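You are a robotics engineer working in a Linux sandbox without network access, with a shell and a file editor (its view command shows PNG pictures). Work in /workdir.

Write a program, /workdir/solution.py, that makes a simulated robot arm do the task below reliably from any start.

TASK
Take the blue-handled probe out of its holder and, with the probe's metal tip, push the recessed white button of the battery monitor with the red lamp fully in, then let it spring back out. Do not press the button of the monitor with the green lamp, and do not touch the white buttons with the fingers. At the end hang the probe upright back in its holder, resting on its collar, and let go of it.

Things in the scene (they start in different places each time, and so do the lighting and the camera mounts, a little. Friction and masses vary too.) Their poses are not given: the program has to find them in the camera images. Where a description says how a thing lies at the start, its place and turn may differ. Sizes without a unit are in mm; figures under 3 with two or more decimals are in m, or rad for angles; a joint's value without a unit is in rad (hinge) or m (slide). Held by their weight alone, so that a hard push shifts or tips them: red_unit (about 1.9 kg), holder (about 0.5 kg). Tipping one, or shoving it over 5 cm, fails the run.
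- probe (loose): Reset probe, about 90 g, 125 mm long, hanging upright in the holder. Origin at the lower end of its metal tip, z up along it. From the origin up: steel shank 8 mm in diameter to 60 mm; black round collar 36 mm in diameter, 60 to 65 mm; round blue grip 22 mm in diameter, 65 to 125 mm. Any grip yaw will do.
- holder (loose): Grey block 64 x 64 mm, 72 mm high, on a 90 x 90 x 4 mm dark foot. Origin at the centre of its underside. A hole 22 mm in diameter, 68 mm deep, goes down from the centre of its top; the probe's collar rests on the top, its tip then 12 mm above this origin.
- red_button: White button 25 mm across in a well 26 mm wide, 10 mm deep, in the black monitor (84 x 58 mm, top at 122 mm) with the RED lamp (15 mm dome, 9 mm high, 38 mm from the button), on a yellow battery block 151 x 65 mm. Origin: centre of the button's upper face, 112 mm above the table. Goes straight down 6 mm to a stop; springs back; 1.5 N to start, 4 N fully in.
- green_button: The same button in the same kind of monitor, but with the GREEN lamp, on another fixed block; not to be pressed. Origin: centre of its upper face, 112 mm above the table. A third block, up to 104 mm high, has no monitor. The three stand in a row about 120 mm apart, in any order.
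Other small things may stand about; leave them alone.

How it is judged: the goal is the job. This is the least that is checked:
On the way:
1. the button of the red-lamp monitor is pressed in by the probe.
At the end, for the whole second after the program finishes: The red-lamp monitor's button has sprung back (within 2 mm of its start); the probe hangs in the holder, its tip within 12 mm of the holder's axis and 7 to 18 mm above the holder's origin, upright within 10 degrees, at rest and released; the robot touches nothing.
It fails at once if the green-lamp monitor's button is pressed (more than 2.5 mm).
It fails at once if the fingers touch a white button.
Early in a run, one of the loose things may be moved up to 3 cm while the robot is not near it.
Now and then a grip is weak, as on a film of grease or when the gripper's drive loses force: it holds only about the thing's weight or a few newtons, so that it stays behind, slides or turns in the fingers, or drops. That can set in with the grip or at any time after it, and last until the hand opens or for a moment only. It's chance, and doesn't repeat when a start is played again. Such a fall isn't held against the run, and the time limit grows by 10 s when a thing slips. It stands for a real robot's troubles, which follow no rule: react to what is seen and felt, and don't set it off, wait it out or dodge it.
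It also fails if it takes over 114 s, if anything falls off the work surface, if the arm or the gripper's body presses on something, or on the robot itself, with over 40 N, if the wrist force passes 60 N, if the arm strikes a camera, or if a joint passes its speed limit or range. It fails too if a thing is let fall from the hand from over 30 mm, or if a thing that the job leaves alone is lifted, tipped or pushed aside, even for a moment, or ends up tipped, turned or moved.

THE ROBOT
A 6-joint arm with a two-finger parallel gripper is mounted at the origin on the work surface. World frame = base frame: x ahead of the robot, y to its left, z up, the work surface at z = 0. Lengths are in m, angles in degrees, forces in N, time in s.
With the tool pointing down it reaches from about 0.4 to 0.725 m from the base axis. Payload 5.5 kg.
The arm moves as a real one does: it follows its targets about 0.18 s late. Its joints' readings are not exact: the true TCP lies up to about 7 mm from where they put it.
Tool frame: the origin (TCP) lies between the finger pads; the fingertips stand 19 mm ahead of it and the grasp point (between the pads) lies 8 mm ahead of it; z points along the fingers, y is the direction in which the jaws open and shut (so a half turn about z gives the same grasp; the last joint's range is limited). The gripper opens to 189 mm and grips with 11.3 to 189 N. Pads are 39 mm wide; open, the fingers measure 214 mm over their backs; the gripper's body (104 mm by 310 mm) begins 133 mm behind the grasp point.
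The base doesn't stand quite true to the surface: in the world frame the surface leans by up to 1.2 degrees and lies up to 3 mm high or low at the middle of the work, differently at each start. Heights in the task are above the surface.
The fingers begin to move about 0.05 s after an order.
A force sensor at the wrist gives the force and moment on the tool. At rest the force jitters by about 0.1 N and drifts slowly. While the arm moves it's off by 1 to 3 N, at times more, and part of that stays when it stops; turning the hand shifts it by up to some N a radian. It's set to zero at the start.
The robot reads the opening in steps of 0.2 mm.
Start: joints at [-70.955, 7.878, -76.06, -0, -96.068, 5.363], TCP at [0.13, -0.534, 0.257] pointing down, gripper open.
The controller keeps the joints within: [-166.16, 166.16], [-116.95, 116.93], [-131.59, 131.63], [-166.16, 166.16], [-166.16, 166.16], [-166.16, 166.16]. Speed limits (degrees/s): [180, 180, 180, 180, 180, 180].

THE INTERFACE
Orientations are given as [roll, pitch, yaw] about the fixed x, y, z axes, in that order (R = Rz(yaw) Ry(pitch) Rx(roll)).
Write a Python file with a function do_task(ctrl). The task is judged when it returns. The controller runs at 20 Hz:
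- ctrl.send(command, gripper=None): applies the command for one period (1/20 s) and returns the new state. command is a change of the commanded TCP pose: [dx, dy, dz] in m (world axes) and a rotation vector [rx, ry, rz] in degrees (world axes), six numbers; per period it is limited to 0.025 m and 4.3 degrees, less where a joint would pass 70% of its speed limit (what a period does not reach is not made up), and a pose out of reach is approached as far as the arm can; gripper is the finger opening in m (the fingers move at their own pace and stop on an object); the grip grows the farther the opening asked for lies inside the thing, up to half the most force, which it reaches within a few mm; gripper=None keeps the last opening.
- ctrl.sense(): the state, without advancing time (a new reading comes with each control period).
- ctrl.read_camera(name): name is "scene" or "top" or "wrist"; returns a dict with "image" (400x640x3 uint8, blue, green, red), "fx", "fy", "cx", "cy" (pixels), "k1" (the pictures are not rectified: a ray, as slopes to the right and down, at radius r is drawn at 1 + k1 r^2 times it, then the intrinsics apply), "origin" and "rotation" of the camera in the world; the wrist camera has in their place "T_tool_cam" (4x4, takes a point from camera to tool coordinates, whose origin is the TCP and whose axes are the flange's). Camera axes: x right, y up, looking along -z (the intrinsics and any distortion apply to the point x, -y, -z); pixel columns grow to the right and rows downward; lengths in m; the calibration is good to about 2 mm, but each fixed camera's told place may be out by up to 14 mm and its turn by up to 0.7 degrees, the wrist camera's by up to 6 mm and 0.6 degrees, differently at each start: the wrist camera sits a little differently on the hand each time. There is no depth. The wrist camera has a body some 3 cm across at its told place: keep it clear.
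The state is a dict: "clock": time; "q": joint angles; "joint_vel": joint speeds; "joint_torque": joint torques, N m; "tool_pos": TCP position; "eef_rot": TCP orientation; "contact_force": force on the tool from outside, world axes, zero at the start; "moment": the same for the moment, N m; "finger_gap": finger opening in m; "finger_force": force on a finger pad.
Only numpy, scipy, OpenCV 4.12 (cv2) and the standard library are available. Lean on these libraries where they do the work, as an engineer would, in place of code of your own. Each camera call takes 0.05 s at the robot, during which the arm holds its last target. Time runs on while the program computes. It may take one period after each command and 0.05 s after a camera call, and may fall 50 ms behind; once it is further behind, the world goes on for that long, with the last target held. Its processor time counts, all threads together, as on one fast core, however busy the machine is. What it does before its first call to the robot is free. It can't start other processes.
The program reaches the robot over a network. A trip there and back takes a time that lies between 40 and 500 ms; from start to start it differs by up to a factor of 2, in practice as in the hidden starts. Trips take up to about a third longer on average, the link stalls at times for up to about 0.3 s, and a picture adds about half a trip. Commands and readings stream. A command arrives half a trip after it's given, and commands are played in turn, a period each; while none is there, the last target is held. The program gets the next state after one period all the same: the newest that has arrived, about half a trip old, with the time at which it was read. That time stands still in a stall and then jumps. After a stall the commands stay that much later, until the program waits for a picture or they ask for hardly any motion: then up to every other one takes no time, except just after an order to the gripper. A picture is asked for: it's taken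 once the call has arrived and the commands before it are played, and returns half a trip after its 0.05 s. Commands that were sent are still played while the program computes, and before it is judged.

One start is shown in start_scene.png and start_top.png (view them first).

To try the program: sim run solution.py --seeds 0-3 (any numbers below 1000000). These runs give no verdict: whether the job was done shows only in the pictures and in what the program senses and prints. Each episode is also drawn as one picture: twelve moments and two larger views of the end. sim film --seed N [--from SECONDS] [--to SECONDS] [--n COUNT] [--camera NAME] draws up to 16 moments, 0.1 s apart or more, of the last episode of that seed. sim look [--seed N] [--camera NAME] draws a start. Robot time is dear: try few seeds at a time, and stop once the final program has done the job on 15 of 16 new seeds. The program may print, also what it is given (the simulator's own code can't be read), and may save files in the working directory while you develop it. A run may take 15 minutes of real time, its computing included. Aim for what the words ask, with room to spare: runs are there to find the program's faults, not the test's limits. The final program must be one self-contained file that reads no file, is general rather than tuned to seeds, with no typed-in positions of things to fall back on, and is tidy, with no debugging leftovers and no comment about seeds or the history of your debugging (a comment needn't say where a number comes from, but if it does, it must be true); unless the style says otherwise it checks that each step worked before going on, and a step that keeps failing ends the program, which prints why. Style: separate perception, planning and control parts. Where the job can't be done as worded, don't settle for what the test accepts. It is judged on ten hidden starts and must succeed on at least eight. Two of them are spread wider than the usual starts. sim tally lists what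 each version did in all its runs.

```bash
cd /workdir; ls -la; sim --help; nproc; python3 -c "import cv2,scipy,numpy,sys;print(cv2.__version__,scipy.__version__,numpy.__version__,sys.version)"
```

View /workdir/start_scene.png

View /workdir/start_top.png

```text
total 608
drwxr-xr-x  3 agent agent   4096 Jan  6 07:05 .
drwxr-xr-x 23 root  root    4096 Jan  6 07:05 ..
drwxr-xr-x  2 agent agent   4096 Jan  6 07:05 pics
-rw-r--r--  1 agent agent 315366 Jan  1  1970 start_scene.png
-rw-r--r--  1 agent agent 292415 Jan  1  1970 start_top.png
usage: sim [-h] {run,look,film,tally} ...

positional arguments:
  {run,look,film,tally}

options:
  -h, --help            show this help message and exit
4
4.12.0 1.16.1 2.3.5 3.13.15 (main, Aug  5 2026, 12:25:43) [GCC 15.3.0]
```

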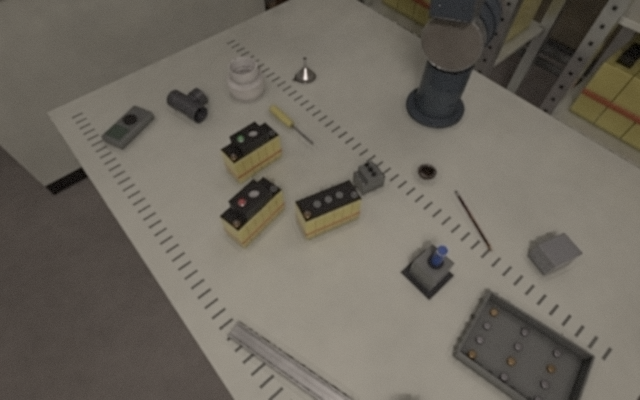

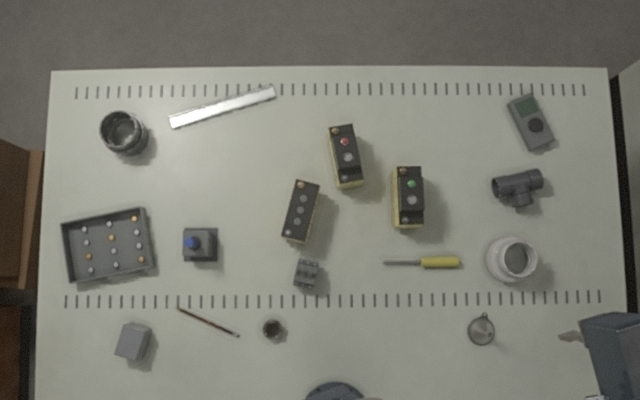

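```bash
cd /workdir; for c in run look film tally; do sim $c --help; done; ls pics; sim look --seed 1; sim look --seed 1 --camera wrist; ls pics
```

```text
usage: sim run [-h] [--seeds SEEDS] [--film] program

positional arguments:
  program

options:
  -h, --help     show this help message and exit
  --seeds SEEDS
  --film
usage: sim look [-h] [--seed SEED] [--camera CAMERA]

options:
  -h, --help       show this help message and exit
  --seed SEED
  --camera CAMERA
usage: sim film [-h] [--seed SEED] [--from START] [--to STOP] [--n N]
                [--camera CAMERA]

options:
  -h, --help       show this help message and exit
  --seed SEED
  --from START
  --to STOP
  --n N
  --camera CAMERA
usage: sim tally [-h] [program]

positional arguments:
  program

options:
  -h, --help  show this help message and exit
picture: /workdir/pics/look_1.png
picture: /workdir/pics/look_2.png
look_1.png
look_2.png
```

View /workdir/pics/look_1.png

View /workdir/pics/look_2.png

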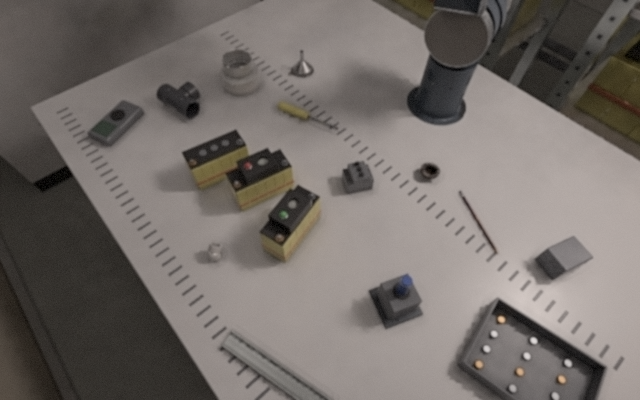

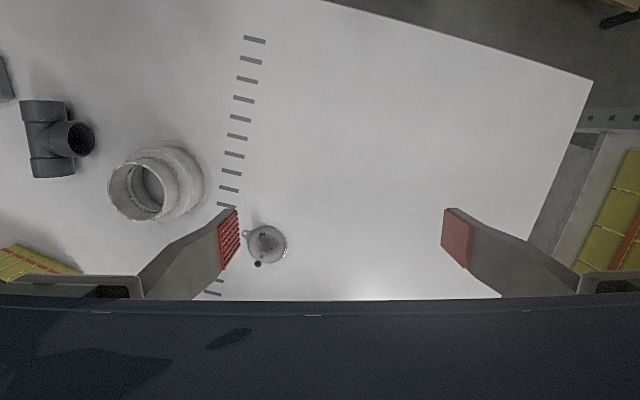

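```bash
cd /workdir; mkdir -p dev data; cat > dev/e0.py <<'E'
import numpy as np, pickle, time
def do_task(ctrl):
    s=ctrl.sense(); print(s)
    out={'s':s}
    for n in ('scene','top','wrist'):
        c=ctrl.read_camera(n); out[n]=c
        print(n,{k:v for k,v in c.items() if k!='image'}, ctrl.sense()['clock'])
    for i in range(12):
        s=ctrl.send([0,0,0.005,0,0,0]); print(s['clock'],s['tool_pos'])
    for i in range(20):
        s=ctrl.send([0,0,0,0,0,0]); print(s['clock'],s['tool_pos'],s['contact_force'])
    pickle.dump(out,open('/workdir/data/e0_%d.pkl'%(time.time()*1000),'wb'))
E
sim run dev/e0.py --seeds 0; ls data pics
```

```text
seed 0: ran (5.31 s)
  peaks (forces smoothed over 0.04 s; joint_speed as a share of its limit): {'wrist_N': 2.56, 'joint_speed': 0.09}
  printed:
    {'clock': 0.0, 'q': array([-7.09553910e+01,  7.90523492e+00, -7.60771053e+01,  6.44461913e-03,
           -9.60679459e+01,  5.36182661e+00]), 'joint_vel': array([ 0.07981406, -0.04967436, -0.16255756, -0.06184646, -0.14587946,
           -0.00754527]), 'joint_torque': array([-2.28377947e-01, -6.98025705e+01,  4.42886613e+01, -2.58442108e+00,
            3.49278322e-02,  3.16891956e-03]), 'tool_pos': array([ 0.13010874, -0.53421325,  0.25704259]), 'eef_rot': array([-1.79998318e+02,  5.06649419e-02, -7.63165385e+01]), 'contact_force': array([0., 0., 0.]), 'moment': array([-3.65708256e-05, -5.14563200e-04,  3.11264631e-04]), 'finger_force': 0.0, 'finger_gap': 0.188635}
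    scene {'fx': 379.1871364243883, 'fy': 379.1871364243883, 'cx': 318.4580690471255, 'cy': 194.13498459163378, 'k1': 0.007777867058977144, 'origin': array([0.84259082, 0.41837912, 0.88047606]), 'rotation': array([ 31.94432009,  -1.18754871, 141.45132632])} 0.5
    top {'fx': 527.2001067018296, 'fy': 527.2001067018296, 'cx': 316.66687258026366, 'cy': 209.34129087027847, 'k1': -0.08432351322362314, 'origin': array([0.36913954, 0.01626063, 1.41194192]), 'rotation': array([  7.61770126,   0.59236978, -90.74596507])} 1.25
    wrist {'fx': 278.9231237515542, 'fy': 278.9231237515542, 'cx': 320.54554024763434, 'cy': 195.49637989340167, 'k1': -0.04992744253684833, 'T_tool_cam': array([[-1.09240684e-03,  9.69472152e-01,  2.45199006e-01,
             8.92836042e-02],
           [ 9.99999261e-01,  1.18975900e-03, -2.48908807e-04,
            -2.32788435e-02],
           [-5.33037883e-04,  2.45198553e-01, -9.69472736e-01,
            -2.26411370e-01],
           [ 0.00000000e+00,  0.00000000e+00,  0.00000000e+00,
             1.00000000e+00]])} 1.9917
    2.0417 [ 0.13010679 -0.53420751  0.25702619]
    2.0417 [ 0.13010679 -0.53420751  0.25702619]
    2.075 [ 0.13011643 -0.53420597  0.25703025]
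    2.125 [ 0.13010916 -0.53421179  0.25703285]
    2.175 [ 0.13011334 -0.53420838  0.25704383]
    2.225 [ 0.13010721 -0.53419959  0.25702628]
    2.25 [ 0.13010882 -0.53420812  0.25704455]
    2.3 [ 0.13010163 -0.53421219  0.25703402]
    2.35 [ 0.13011285 -0.53421258  0.25704339]
    2.4 [ 0.13010926 -0.5341938   0.25702763]
    2.5583 [ 0.1300994  -0.53418614  0.25703368]
    2.5917 [ 0.12998738 -0.5338568   0.25765007]
    2.6333 [ 0.12986733 -0.5334868   0.26007492] [-0.20258204  0.23448365 -2.43843822]
    2.6833 [ 0.1298337  -0.53341115  0.26460713] [-0.30521938  0.295599   -2.05660596]
    2.7333 [ 0.1299087  -0.53363248  0.26998466] [ 0.47015799  0.96825226 -1.14027995]
    2.8 [ 0.13001065 -0.53395817  0.27688044] [ 0.6481782   0.04218026 -0.9480282 ]
    2.85 [ 0.13007489 -0.53410337  0.28179028] [ 0.17331537 -0.75066081  0.41279164]
    2.9 [ 0.13010772 -0.53419566  0.28661712] [ 0.41572826 -0.48625779  0.23759566]
    2.95 [ 0.13012613 -0.53426912  0.29142846] [0.43472833 0.20417449 0.34445741]
    2.9667 [ 0.13013297 -0.53427925  0.29304129] [0.30156853 0.47950183 0.51363741]
    3.0 [ 0.13014936 -0.53431661  0.29626088] [-0.64364502 -1.31417592  0.15370959]
    3.05 [ 0.13015567 -0.53435915  0.30111883] [-0.03548262 -0.69120319  0.52843262]
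    3.1 [ 0.13017696 -0.53438879  0.30601041] [0.62664377 0.93538853 0.59438134]
    3.15 [ 0.13016674 -0.53441628  0.31046103] [0.1539038  0.11011946 1.17484733]
    3.175 [ 0.13018135 -0.53442726  0.31216956] [-0.29711571 -0.02381973  1.11185046]
    3.225 [ 0.1302035  -0.53448838  0.3145914 ] [-0.08424585 -0.61634815  1.48944702]
    3.275 [ 0.13020805 -0.53449971  0.31592229] [0.02472717 0.12280256 0.94591795]
    3.325 [ 0.13019553 -0.53445822  0.31660663] [ 0.13782774 -0.21862383  0.18964614]
    3.425 [ 0.13016222 -0.53437673  0.31714624] [-0.29638781  0.00309311 -0.05281159]
    3.475 [ 0.1301501  -0.53433885  0.31723198] [-0.26173436  0.14546058 -0.1018434 ]
    3.525 [ 0.13014928 -0.53433235  0.31729375] [-0.18143185  0.1828563  -0.29785975]
    3.525 [ 0.13014928 -0.53433235  0.31729375] [-0.18143185  0.1828563  -0.29785975]
seed 0 drawn, picture: /workdir/pics/film_1_0.png
1 run
data:
e0_1799219169087.pkl

pics:
film_1_0.png
look_1.png
look_2.png
```

```bash
cd /workdir; for s in 2 3 4 5 6 7; do sim look --seed $s --camera top; done; python3 - <<'E'
import cv2,numpy as np
im=[cv2.imread(f'pics/look_{i}.png') for i in range(3,9)]
print(im[0].shape)
cv2.imwrite('data/m.png',np.vstack([np.hstack(im[i:i+2]) for i in (0,2,4)]))
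E
```

View /workdir/data/m.png

View /workdir/pics/film_1_0.png

```text
picture: /workdir/pics/look_3.png
picture: /workdir/pics/look_4.png
picture: /workdir/pics/look_5.png
picture: /workdir/pics/look_6.png
picture: /workdir/pics/look_7.png
picture: /workdir/pics/look_8.png
(400, 640, 3)
```

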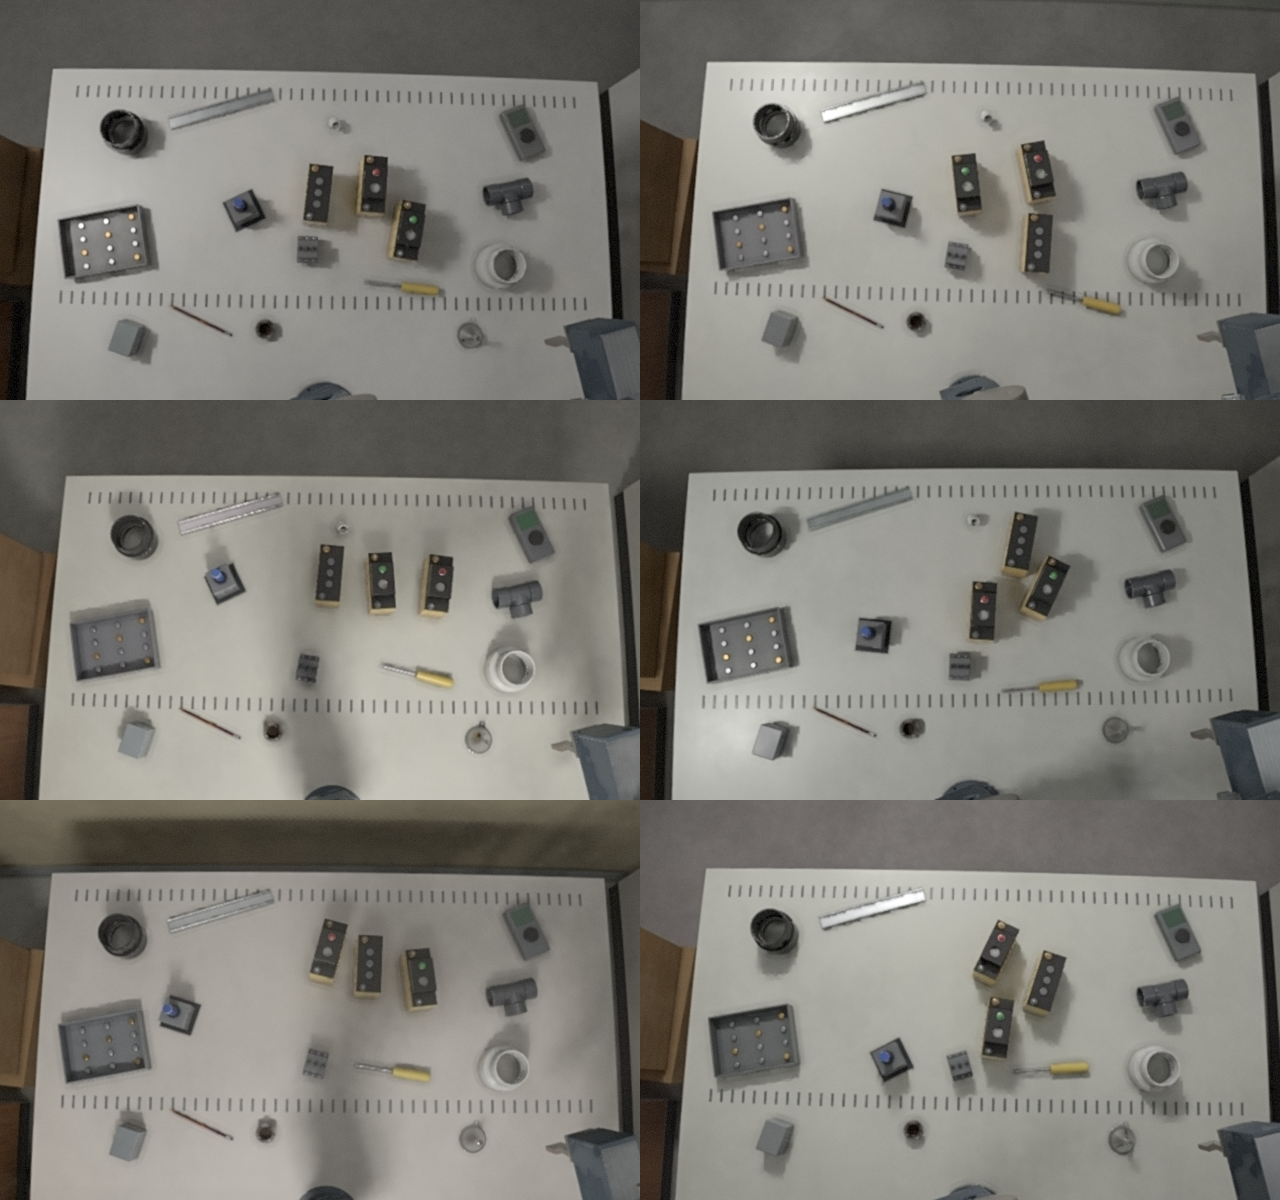

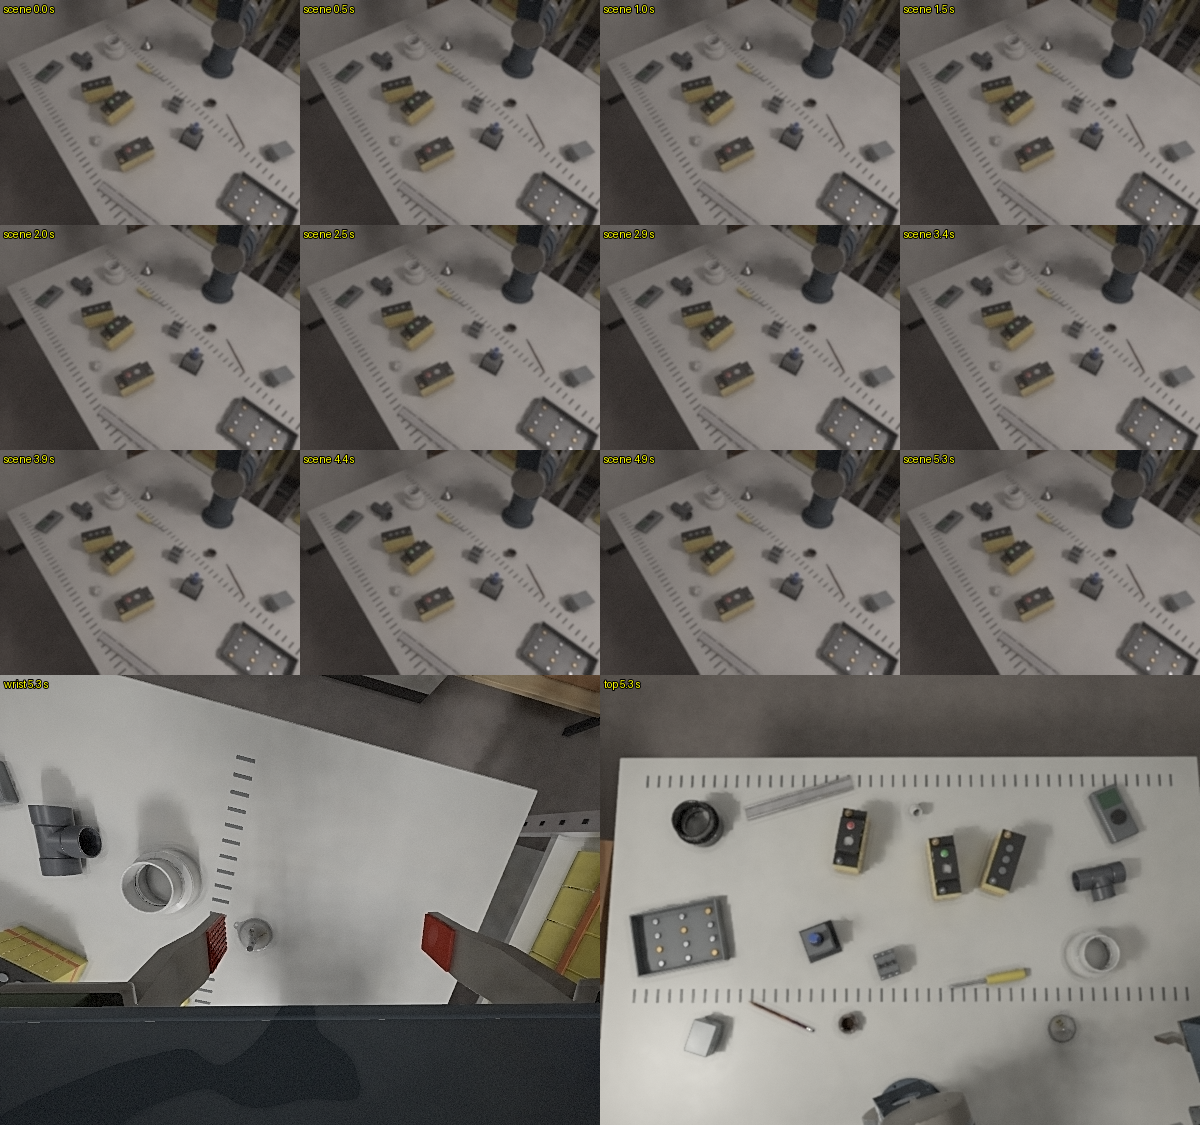

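```bash
cd /workdir; cat > dev/col.py <<'E'
import cv2,numpy as np,sys
def blobs(im):
    f=cv2.GaussianBlur(im.astype(np.float32),(0,0),0.8)
    wb=np.median(f[100:330,100:540].reshape(-1,3),0)
    f=f/wb; b,g,r=cv2.split(f)
    sc={'blue':b-np.maximum(r,g),'red':r-np.maximum(g,b)-1.5*np.maximum(g-b,0),'green':g-np.maximum(r,b)}
    for k,s in sc.items():
        n,l,st,c=cv2.connectedComponentsWithStats((s>0.06).astype(np.uint8))
        o=sorted([(round(float(s[l==i].max()),2),int(st[i,4]),tuple(int(x) for x in c[i])) for i in range(1,n)],reverse=True)[:4]
        print('  ',k,o)
for p in sys.argv[1:]:
    print(p); blobs(cv2.imread(p))
E
python3 dev/col.py start_top.png start_scene.png pics/look_[13-8].png
python3 - <<'E'
import cv2,numpy as np
a=cv2.imread('start_top.png')[110:290,160:450];b=cv2.imread('start_scene.png')[110:290,190:480]
cv2.imwrite('data/m.png',cv2.resize(np.vstack([a,b]),None,fx=3.5,fy=3.5,interpolation=cv2.INTER_CUBIC))
E
```

View /workdir/data/m.png

```text
start_top.png
   blue [(0.41, 187, (189, 241)), (0.13, 990, (213, 108)), (0.07, 27, (597, 398)), (0.07, 8, (136, 231))]
   red [(0.29, 66, (344, 140))]
   green [(0.19, 50, (411, 182))]
start_scene.png
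   blue [(0.39, 330, (439, 255)), (0.1, 25, (305, 75)), (0.06, 8, (460, 0)), (0.06, 2, (494, 11))]
   red [(0.3, 93, (241, 201)), (0.1, 78, (620, 110)), (0.06, 4, (586, 92))]
   green [(0.14, 36, (239, 137))]
pics/look_1.png
   blue [(0.32, 272, (404, 283))]
   red [(0.29, 77, (247, 164))]
   green [(0.21, 67, (282, 213))]
pics/look_3.png
   blue [(0.35, 154, (238, 203))]
   red [(0.32, 77, (375, 171))]
   green [(0.24, 67, (413, 219))]
pics/look_4.png
   blue [(0.3, 155, (245, 200)), (0.08, 95, (190, 114))]
   red [(0.31, 75, (397, 157)), (0.07, 10, (221, 317))]
   green [(0.21, 58, (325, 170))]
pics/look_5.png
   blue [(0.38, 277, (218, 175)), (0.08, 176, (621, 335)), (0.07, 1018, (595, 374)), (0.07, 17, (143, 234))]
   red [(0.25, 57, (442, 170)), (0.09, 29, (218, 327)), (0.07, 4, (229, 332))]
   green [(0.19, 50, (382, 168)), (0.09, 187, (526, 119))]
pics/look_6.png
   blue [(0.37, 167, (225, 231)), (0.08, 15, (87, 270)), (0.08, 13, (112, 264)), (0.07, 11, (110, 251))]
   red [(0.32, 72, (344, 198)), (0.07, 12, (213, 325))]
   green [(0.22, 60, (413, 174))]
pics/look_7.png
   blue [(0.35, 203, (168, 209)), (0.07, 548, (595, 387)), (0.06, 1, (583, 373))]
   red [(0.24, 64, (331, 136)), (0.08, 22, (210, 328))]
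   green [(0.19, 54, (422, 165))]
pics/look_8.png
   blue [(0.4, 180, (244, 255)), (0.09, 834, (236, 107)), (0.07, 169, (324, 394)), (0.06, 70, (615, 330))]
   red [(0.29, 65, (361, 137))]
   green [(0.2, 44, (359, 216))]
```

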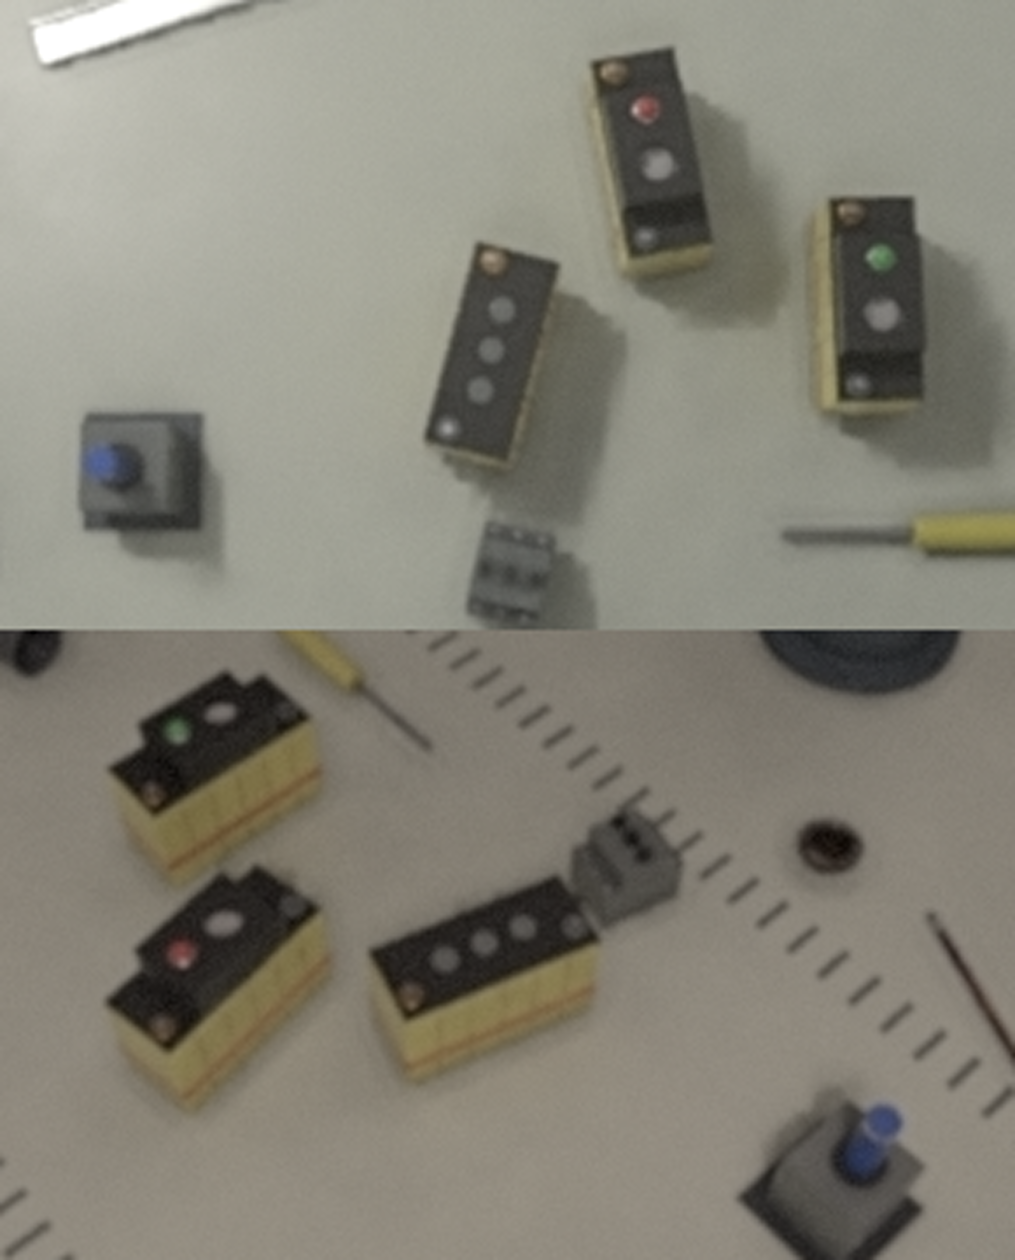

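```bash
cd /workdir; cat > dev/lib.py <<'E'
import numpy as np, cv2, pickle
from scipy.spatial.transform import Rotation as Rot
def eul(e): return Rot.from_euler('xyz',e,degrees=True)
def down(yaw): return eul([180,0,yaw])
def campose(c,s):
    if 'origin' in c: return eul(c['rotation']).as_matrix(),np.array(c['origin'])
    R=eul(s['eef_rot']).as_matrix();T=c['T_tool_cam']
    return R@T[:3,:3], s['tool_pos']+R@T[:3,3]
def ray(c,R,uv):
    K=np.array([[c['fx'],0,c['cx']],[0,c['fy'],c['cy']],[0,0,1]])
    p=cv2.undistortPoints(np.array([[uv]],float),K,np.array([c['k1'],0,0,0]))[0,0]
    return R@np.array([p[0],-p[1],-1])
def onz(c,s,uv,z):
    R,o=campose(c,s);d=ray(c,R,uv);return o+d*(z-o[2])/d[2]
def peak(im,k):
    f=cv2.GaussianBlur(im.astype(np.float32),(0,0),0.8)
    wb=np.median(f[100:330,100:540].reshape(-1,3),0)
    f=f/wb; b,g,r=cv2.split(f)
    s={'blue':b-np.maximum(r,g),'red':r-np.maximum(g,b)-1.5*np.maximum(g-b,0),'green':g-np.maximum(r,b)}[k]
    return cv2.minMaxLoc(cv2.GaussianBlur(s,(0,0),1.5))[3]
class A:
    def __init__(s,ctrl):
        s.c=ctrl;s.s=ctrl.sense();s.p=s.s['tool_pos'].copy();s.R=eul(s.s['eef_rot']);s.log=[];s.pics=[]
    def step(s,p,R,g=None):
        d=np.r_[p-s.p,(R*s.R.inv()).as_rotvec(degrees=True)]
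        s.s=s.c.send(d,g);s.p=np.array(p);s.R=R;s.log.append((s.p.copy(),s.R.as_quat(),s.s))
    def move(s,p,R=None,v=0.25,w=50,lin=False):
        p=np.array(p,float);R=s.R if R is None else R
        p0,R0=s.p,s.R;rv=(R*R0.inv()).as_rotvec(degrees=True)
        T=max(np.linalg.norm(p-p0)/v,np.linalg.norm(rv)/w)*(1 if lin else 1.57)
        n=int(max(T,0.05 if lin else 0.5)*20)
        for i in range(1,n+1):
            u=i/n if lin else 0.5-0.5*np.cos(np.pi*i/n)
            s.step(p0+(p-p0)*u,Rot.from_rotvec(rv*u,degrees=True)*R0)
    def wait(s,t,g=None):
        for i in range(int(t*20)): s.step(s.p,s.R,g)
    def pic(s,n,tag=''):
        c=s.c.read_camera(n);s.s=s.c.sense();s.pics.append((tag,n,c,s.s,s.p.copy(),s.R.as_quat()));print(len(s.pics)-1,tag,s.s['clock'],np.round((s.s['tool_pos']-s.p)*1e3,2),s.s['finger_gap'],s.s['finger_force'],s.s['contact_force'].round(2));return c
    def save(s,f): pickle.dump((s.log,s.pics),open(f,'wb'))
E
cat > dev/e1.py <<'E'
import sys; sys.path.insert(0,'/workdir/dev')
from lib import *
def do_task(ctrl):
    a=A(ctrl)
    c=a.pic('top'); a.pic('scene'); a.pic('wrist')
    red=onz(c,None,peak(c['image'],'red'),0.128); blue=onz(c,None,peak(c['image'],'blue'),0.135)
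    print(red,blue)
    a.move([0.5,-0.25,0.26],down(-30))
    b=red-[0.038,0,0]
    for d,yaw in (([0,0],0),([-0.08,0],0),([0,0],-60),([0,0],60)):
        a.move([b[0]+d[0],b[1]+d[1],0.20],down(yaw)); a.wait(0.6); a.pic('wrist','button')
    a.move([b[0],b[1],0.20],down(0));a.wait(1.5,0.0);a.pic('wrist','closed');a.wait(1,0.022);a.pic('wrist','22');a.wait(1,0.08);a.pic('wrist','80')
    for d,yaw in (([0,0],0),([-0.08,0],0),([0,0],-50),([0,0],70)):
        a.move([blue[0]+d[0],blue[1]+d[1],0.19],down(yaw)); a.wait(0.6); c=a.pic('wrist','probe')
    a.move([blue[0],blue[1],0.19],down(0)); a.wait(0.6); c=a.pic('wrist','probe')
    im=c['image'].astype(np.float32);s=im[...,0]-np.maximum(im[...,1],im[...,2]); s[290:]=0
    m=cv2.GaussianBlur(s,(0,0),1)>0.4*s.max(); ys,xs=np.nonzero(m)
    p=onz(c,a.s,(xs.mean(),ys.mean()),0.112);print(p)
    a.move([p[0],p[1],0.108],v=0.1);a.wait(0.6);a.pic('wrist','pre')
    a.wait(1.5,0.0);a.pic('wrist','grip')
    a.move([p[0],p[1],0.20],v=0.1);a.wait(0.6);a.pic('wrist','lifted');a.pic('scene');a.pic('top')
    a.move([p[0]-0.05,p[1],0.20],v=0.1);a.wait(0.6);a.pic('wrist','aside')
    a.move([p[0],p[1],0.20],v=0.1);a.wait(.5)
    a.move([p[0],p[1],0.115],v=0.05);a.wait(0.6);a.pic('wrist','in')
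    for k in range(12):
        a.move(a.p-[0,0,0.001],lin=True);a.wait(0.8);print(k,a.p[2],a.s['tool_pos'][2],a.s['contact_force'])
        if a.s['contact_force'][2]>12: break
    a.wait(1,0.08);a.move([p[0],p[1],0.20]);a.wait(.5);a.pic('wrist','end')
    a.save('/workdir/data/e1.pkl')
E
sim run dev/e1.py --seeds 1
```

```text
seed 1: ran (64.32 s, 0.19 s of it while the program computed)
  peaks (forces smoothed over 0.04 s; joint_speed as a share of its limit): {'wrist_N': 23.67, 'joint_speed': 0.28}
  printed:
    0  0.3167 [-0. -0.  0.] 0.188635 0.0 [-0.05 -0.   -0.  ]
    1  0.8083 [ 0.01 -0.    0.01] 0.188635 0.0 [-0.01  0.01  0.  ]
    2  1.2667 [-0.01 -0.01  0.  ] 0.188635 0.0 [-0.1  -0.1   0.18]
    [ 0.6098846  -0.07341197  0.128     ] [0.54214505 0.35419617 0.135     ]
    3 button 6.625 [ 0.01 -0.18  0.46] 0.188635 0.0 [ 0.8   3.7  -0.01]
    4 button 8.2167 [ 0.06 -0.13  0.35] 0.188635 0.0 [ 1.17  3.55 -0.02]
    5 button 11.15 [ 0.02 -0.19  0.39] 0.188635 0.0 [ 0.81  0.78 -0.29]
    6 button 15.9833 [ 0.08 -0.5   0.66] 0.188635 0.0 [-1.48  4.89 -0.18]
    7 closed 19.7833 [ 0.5  -0.21  0.78] 0.000465 0.0 [1.1  2.81 0.17]
    8 22 21.1833 [-0.05 -0.18  0.36] 0.02201 0.0 [ 0.84  3.04 -0.25]
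    9 80 22.725 [-0.06 -0.19  0.36] 0.07998 0.0 [ 1.02  3.21 -0.16]
    10 probe 26.4417 [ 0.01 -0.16  0.43] 0.07998 0.0 [ 1.08  3.21 -0.22]
    11 probe 28.0083 [ 0.34 -0.46  0.48] 0.07998 0.0 [1.17 3.61 0.12]
    12 probe 30.6333 [ 0.17 -0.34  0.42] 0.07998 0.0 [ 1.17  1.33 -0.03]
    13 probe 35.475 [-0.03 -0.15  0.34] 0.07998 0.0 [-1.78  5.1   0.18]
    14 probe 38.6583 [0.25 0.06 0.86] 0.07998 0.0 [1.1  3.31 0.03]
    [0.54273289 0.33876884 0.112     ]
    15 pre 41.1167 [ 0.26 -0.    1.34] 0.07998 0.0 [1.27 3.53 0.27]
    16 grip 43.1083 [ 0.07 -0.17  0.49] 0.02077 94.49457049369812 [0.67 3.55 4.48]
    17 lifted 45.6 [ 0.1  -0.15  0.99] 0.02077 94.4943317770958 [ 0.86  3.29 -1.35]
    18  46.0083 [ 0.09 -0.13  1.01] 0.02077 94.4939187169075 [ 0.87  3.28 -1.29]
    19  46.6083 [ 0.04 -0.19  0.43] 0.02077 94.49525892734528 [ 0.86  3.12 -0.91]
    20 aside 48.4833 [ 0.04 -0.19  0.41] 0.02077 94.4927242398262 [ 1.2   3.46 -0.97]
    21 in 53.4833 [ 0.04 -0.18  0.44] 0.02077 94.4948610663414 [ 0.73  3.51 -0.79]
    0 0.114 0.11431814525835929 [ 0.69744382  3.40858237 -0.97711148]
    1 0.113 0.11355486605827338 [ 0.88568718  3.87814756 -1.17862032]
    2 0.112 0.11239725177149351 [ 0.7107985   3.45465389 -0.99549149]
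    3 0.111 0.11133845278277466 [ 1.14485177  3.346271   -1.08094295]
    4 0.11 0.11054214723638582 [ 1.56038218  4.1285713  -0.81381041]
    5 0.109 0.10942931778562577 [ 0.99647034  3.66152038 -1.04219481]
    6 0.108 0.10850141491254939 [0.26378499 3.24060945 2.18274693]
    7 0.107 0.10841334436098393 [-3.73574799  1.66528872 23.14746041]
    22 end 62.825 [-0.31  0.04  0.  ] 0.07998 0.0 [ 1.04  3.22 -0.25]
seed 1 drawn, picture: /workdir/pics/film_2_1.png
1 run
```

```bash
cd /workdir; cat > dev/mont.py <<'E'
import pickle,sys,cv2,numpy as np
log,pics=pickle.load(open(sys.argv[1],'rb'))[:2]
idx=[int(x) for x in sys.argv[2].split(',')]
sc=float(sys.argv[3]) if len(sys.argv)>3 else 1
ims=[]
for i in idx:
    im=pics[i][2]['image']
    if sc>1:
        im=cv2.resize(im[120:310,220:450],None,fx=sc,fy=sc,interpolation=cv2.INTER_CUBIC)
    im=im.copy();cv2.putText(im,f'{i} {pics[i][0]}',(5,20),0,0.6,(0,255,255),2);ims.append(im)
while len(ims)%2: ims.append(ims[0]*0)
cv2.imwrite(sys.argv[4] if len(sys.argv)>4 else 'data/m.png',np.vstack([np.hstack(ims[i:i+2]) for i in range(0,len(ims),2)]))
E
python3 dev/mont.py data/e1.pkl 3,4,5,7,10,13,18,19; python3 dev/mont.py data/e1.pkl 14,15,16,17,20,7 3 data/m2.png
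```

View /workdir/data/m.png

View /workdir/data/m2.png

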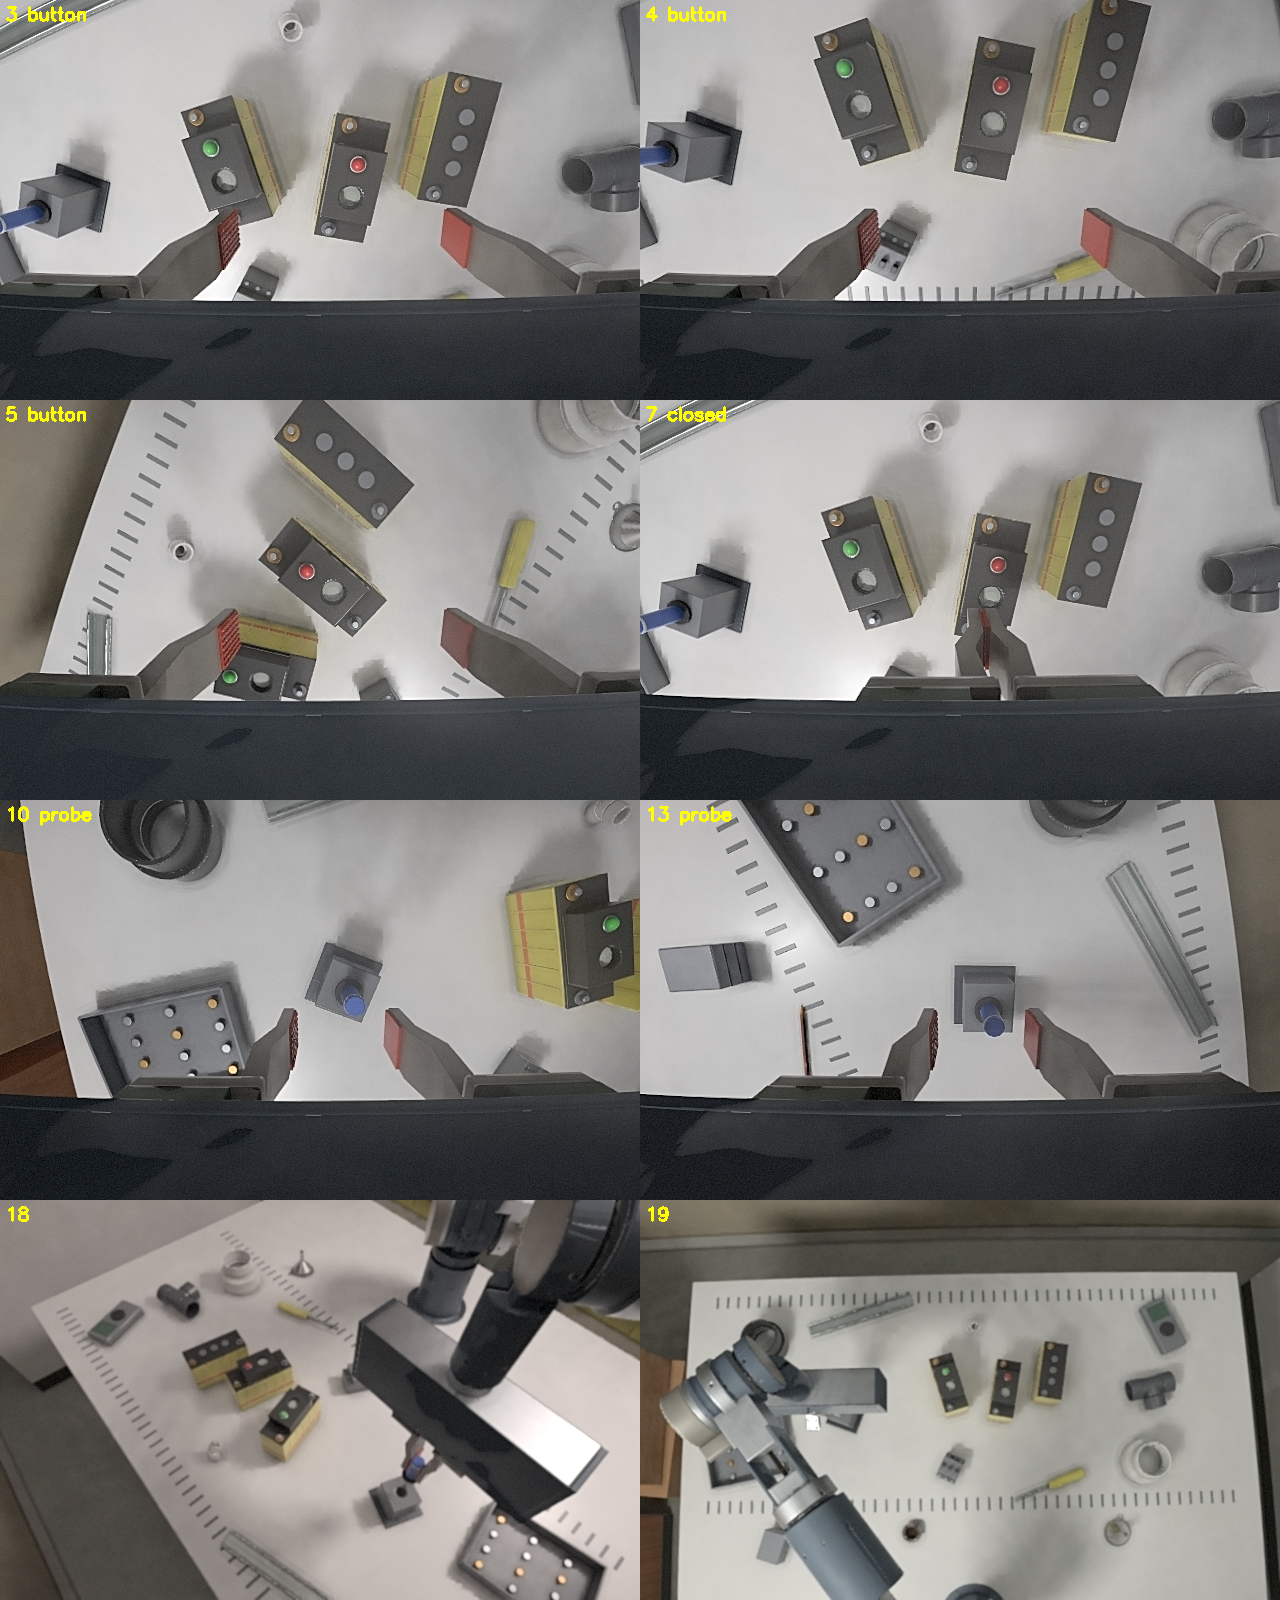

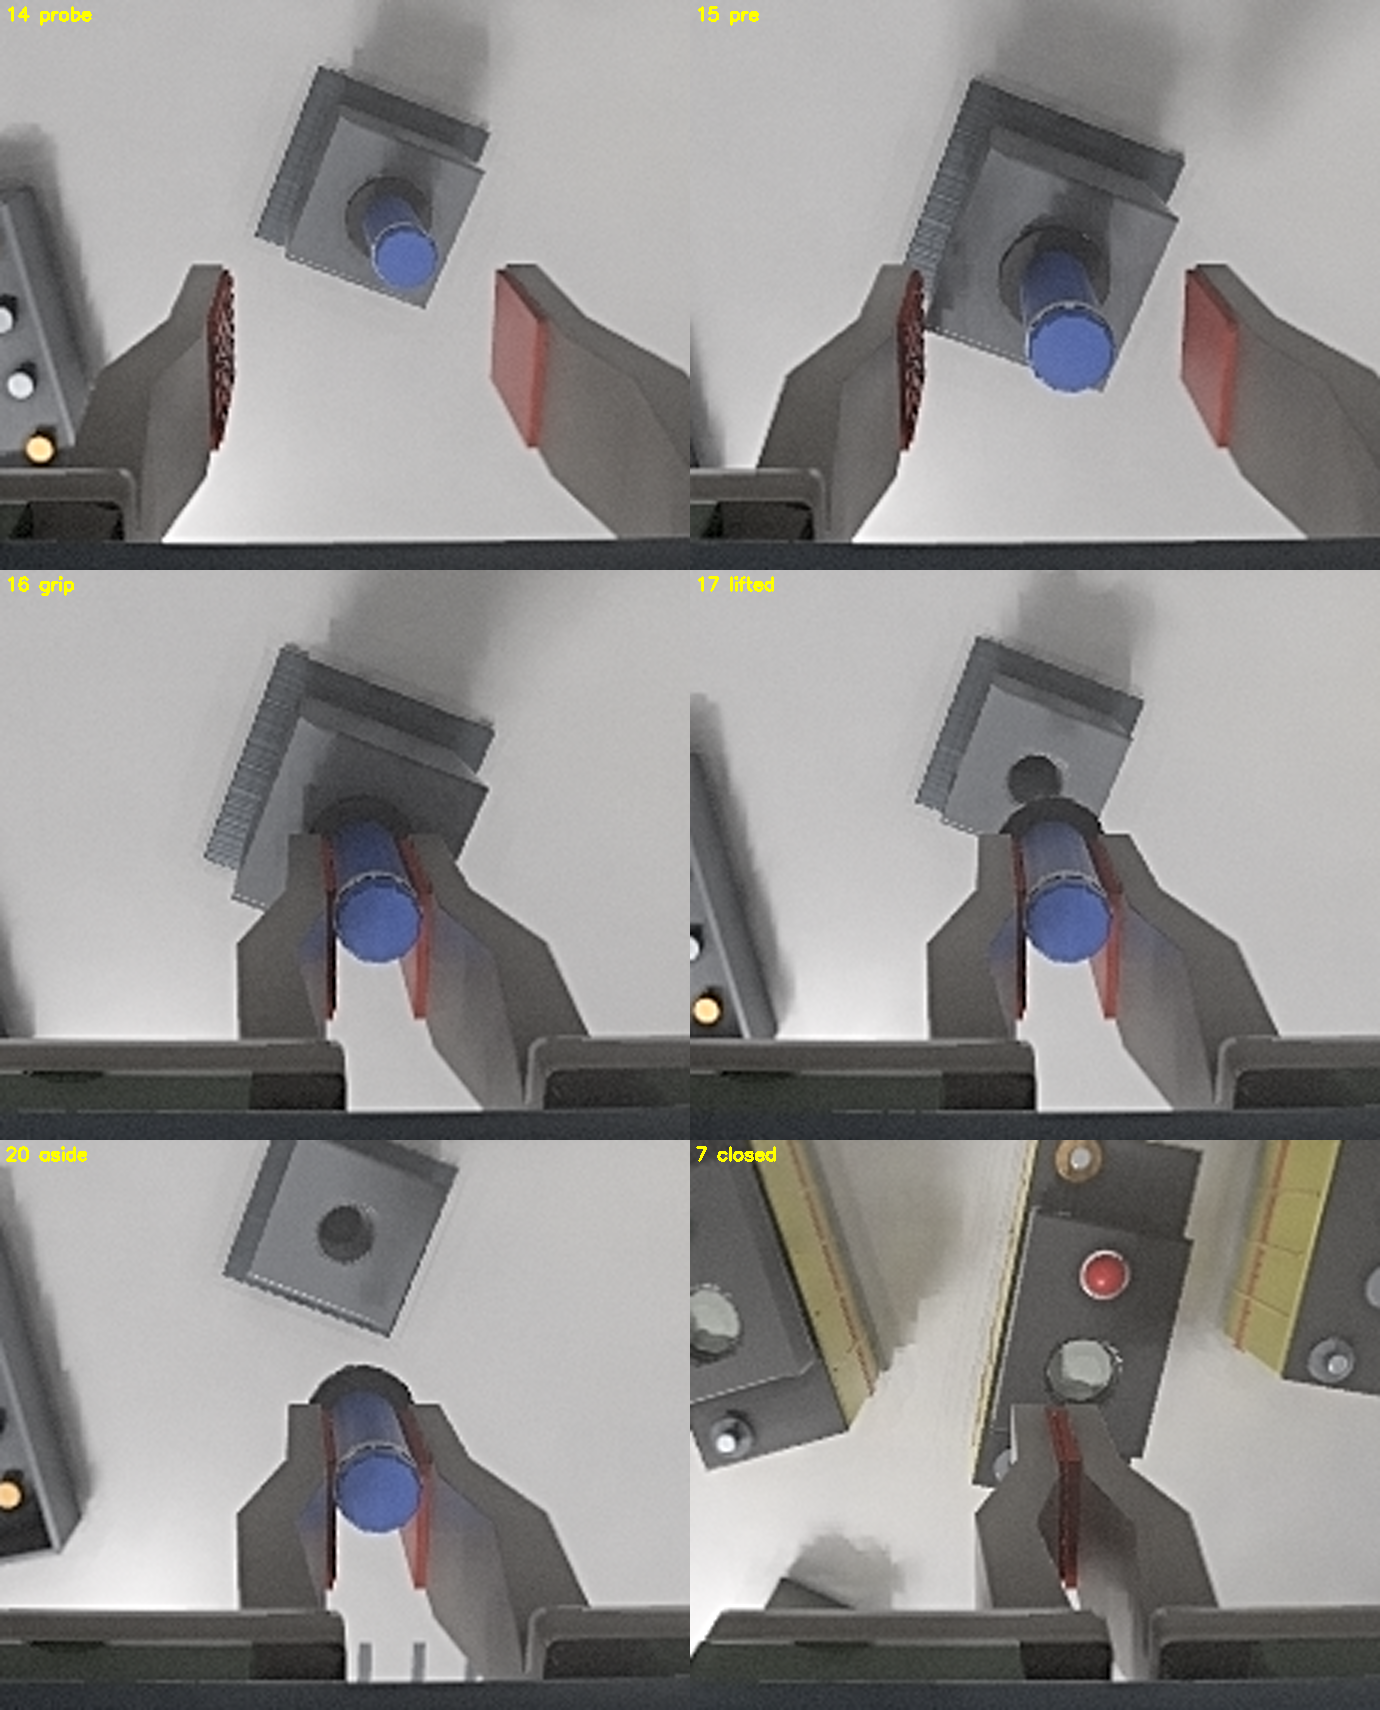

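```bash
cd /workdir; cat > dev/z.py <<'E'
import pickle,cv2,numpy as np
log,pics=pickle.load(open('data/e1.pkl','rb'))
w0=pickle.load(open(__import__('glob').glob('data/e0*')[0],'rb'))['wrist']['image']
def z(im,x,y,w=60,h=80,s=5): return cv2.resize(im[y:y+h,x:x+w],None,fx=s,fy=s,interpolation=cv2.INTER_NEAREST)
a=pics[2][2]['image'];b=pics[4][2]['image'];c=pics[17][2]['image'];d=pics[15][2]['image']
r1=np.hstack([z(a,200,198),z(a,425,198),z(w0,195,198),z(w0,420,198)])
r2=np.hstack([z(b,325,70),z(pics[3][2]['image'],325,145),z(c,315,185),z(d,315,185)])
cv2.imwrite('data/m.png',np.vstack([r1,r2]))
print(pics[2][2]['T_tool_cam'],[pics[2][2][k] for k in ('fx','fy','cx','cy','k1')])
# kinematics
from scipy.optimize import least_squares
from scipy.spatial.transform import Rotation as R
S=[l[2] for l in log[::5]]
q=np.radians([s['q'] for s in S]);P=np.array([s['tool_pos'] for s in S]);E=R.from_euler('xyz',[s['eef_rot'] for s in S],degrees=True)
print(np.degrees(q).min(0),np.degrees(q).max(0))
for i in (0,20,40,80,150): print(np.degrees(q[i]).round(2),P[i].round(4),E[i].as_euler('xyz',degrees=True).round(2))
E
python3 dev/z.py
```

View /workdir/data/m.png

View /workdir/pics/film_2_1.png

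```text
[[-1.09240684e-03  9.69472152e-01  2.45199006e-01  8.92829513e-02]
 [ 9.99999261e-01  1.18975900e-03 -2.48908807e-04 -2.32726258e-02]
 [-5.33037883e-04  2.45198553e-01 -9.69472736e-01 -2.26414827e-01]
 [ 0.00000000e+00  0.00000000e+00  0.00000000e+00  1.00000000e+00]] [278.9231237515542, 278.9231237515542, 320.54554024763434, 195.49637989340167, -0.04992744253684833]
[-7.09556372e+01 -7.60612106e-01 -9.16547398e+01 -7.56334387e-02
 -9.64813932e+01 -6.22502328e+01] [ 4.25421669e+01  2.31173354e+01 -6.55017320e+01  3.66784131e-02
 -8.16209815e+01  8.77297856e+01]
[-7.096e+01  7.900e+00 -7.608e+01  1.000e-02 -9.607e+01  5.360e+00] [ 0.1301 -0.5342  0.257 ] [-1.800e+02  5.000e-02 -7.632e+01]
[-2.220e+00  1.155e+01 -7.848e+01  1.000e-02 -8.992e+01 -2.220e+00] [ 0.5719 -0.0735  0.2004] [-1.8e+02 -5.0e-02  0.0e+00]
[-2.180e+00  1.158e+01 -7.846e+01 -5.000e-02 -8.994e+01  2.856e+01] [ 0.5719 -0.0736  0.2004] [ 1.7997e+02 -4.0000e-02 -3.0740e+01]
[ 2.378e+01  1.256e+01 -7.824e+01  4.000e-02 -8.929e+01  2.375e+01] [0.551  0.1869 0.1922] [1.7999e+02 1.0000e-01 3.0000e-02]
[ 3.660e+01  2.159e+01 -6.620e+01 -4.000e-02 -9.212e+01  3.671e+01] [0.542  0.3382 0.2014] [-1.7998e+02 -9.0000e-02 -1.1000e-01]
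```

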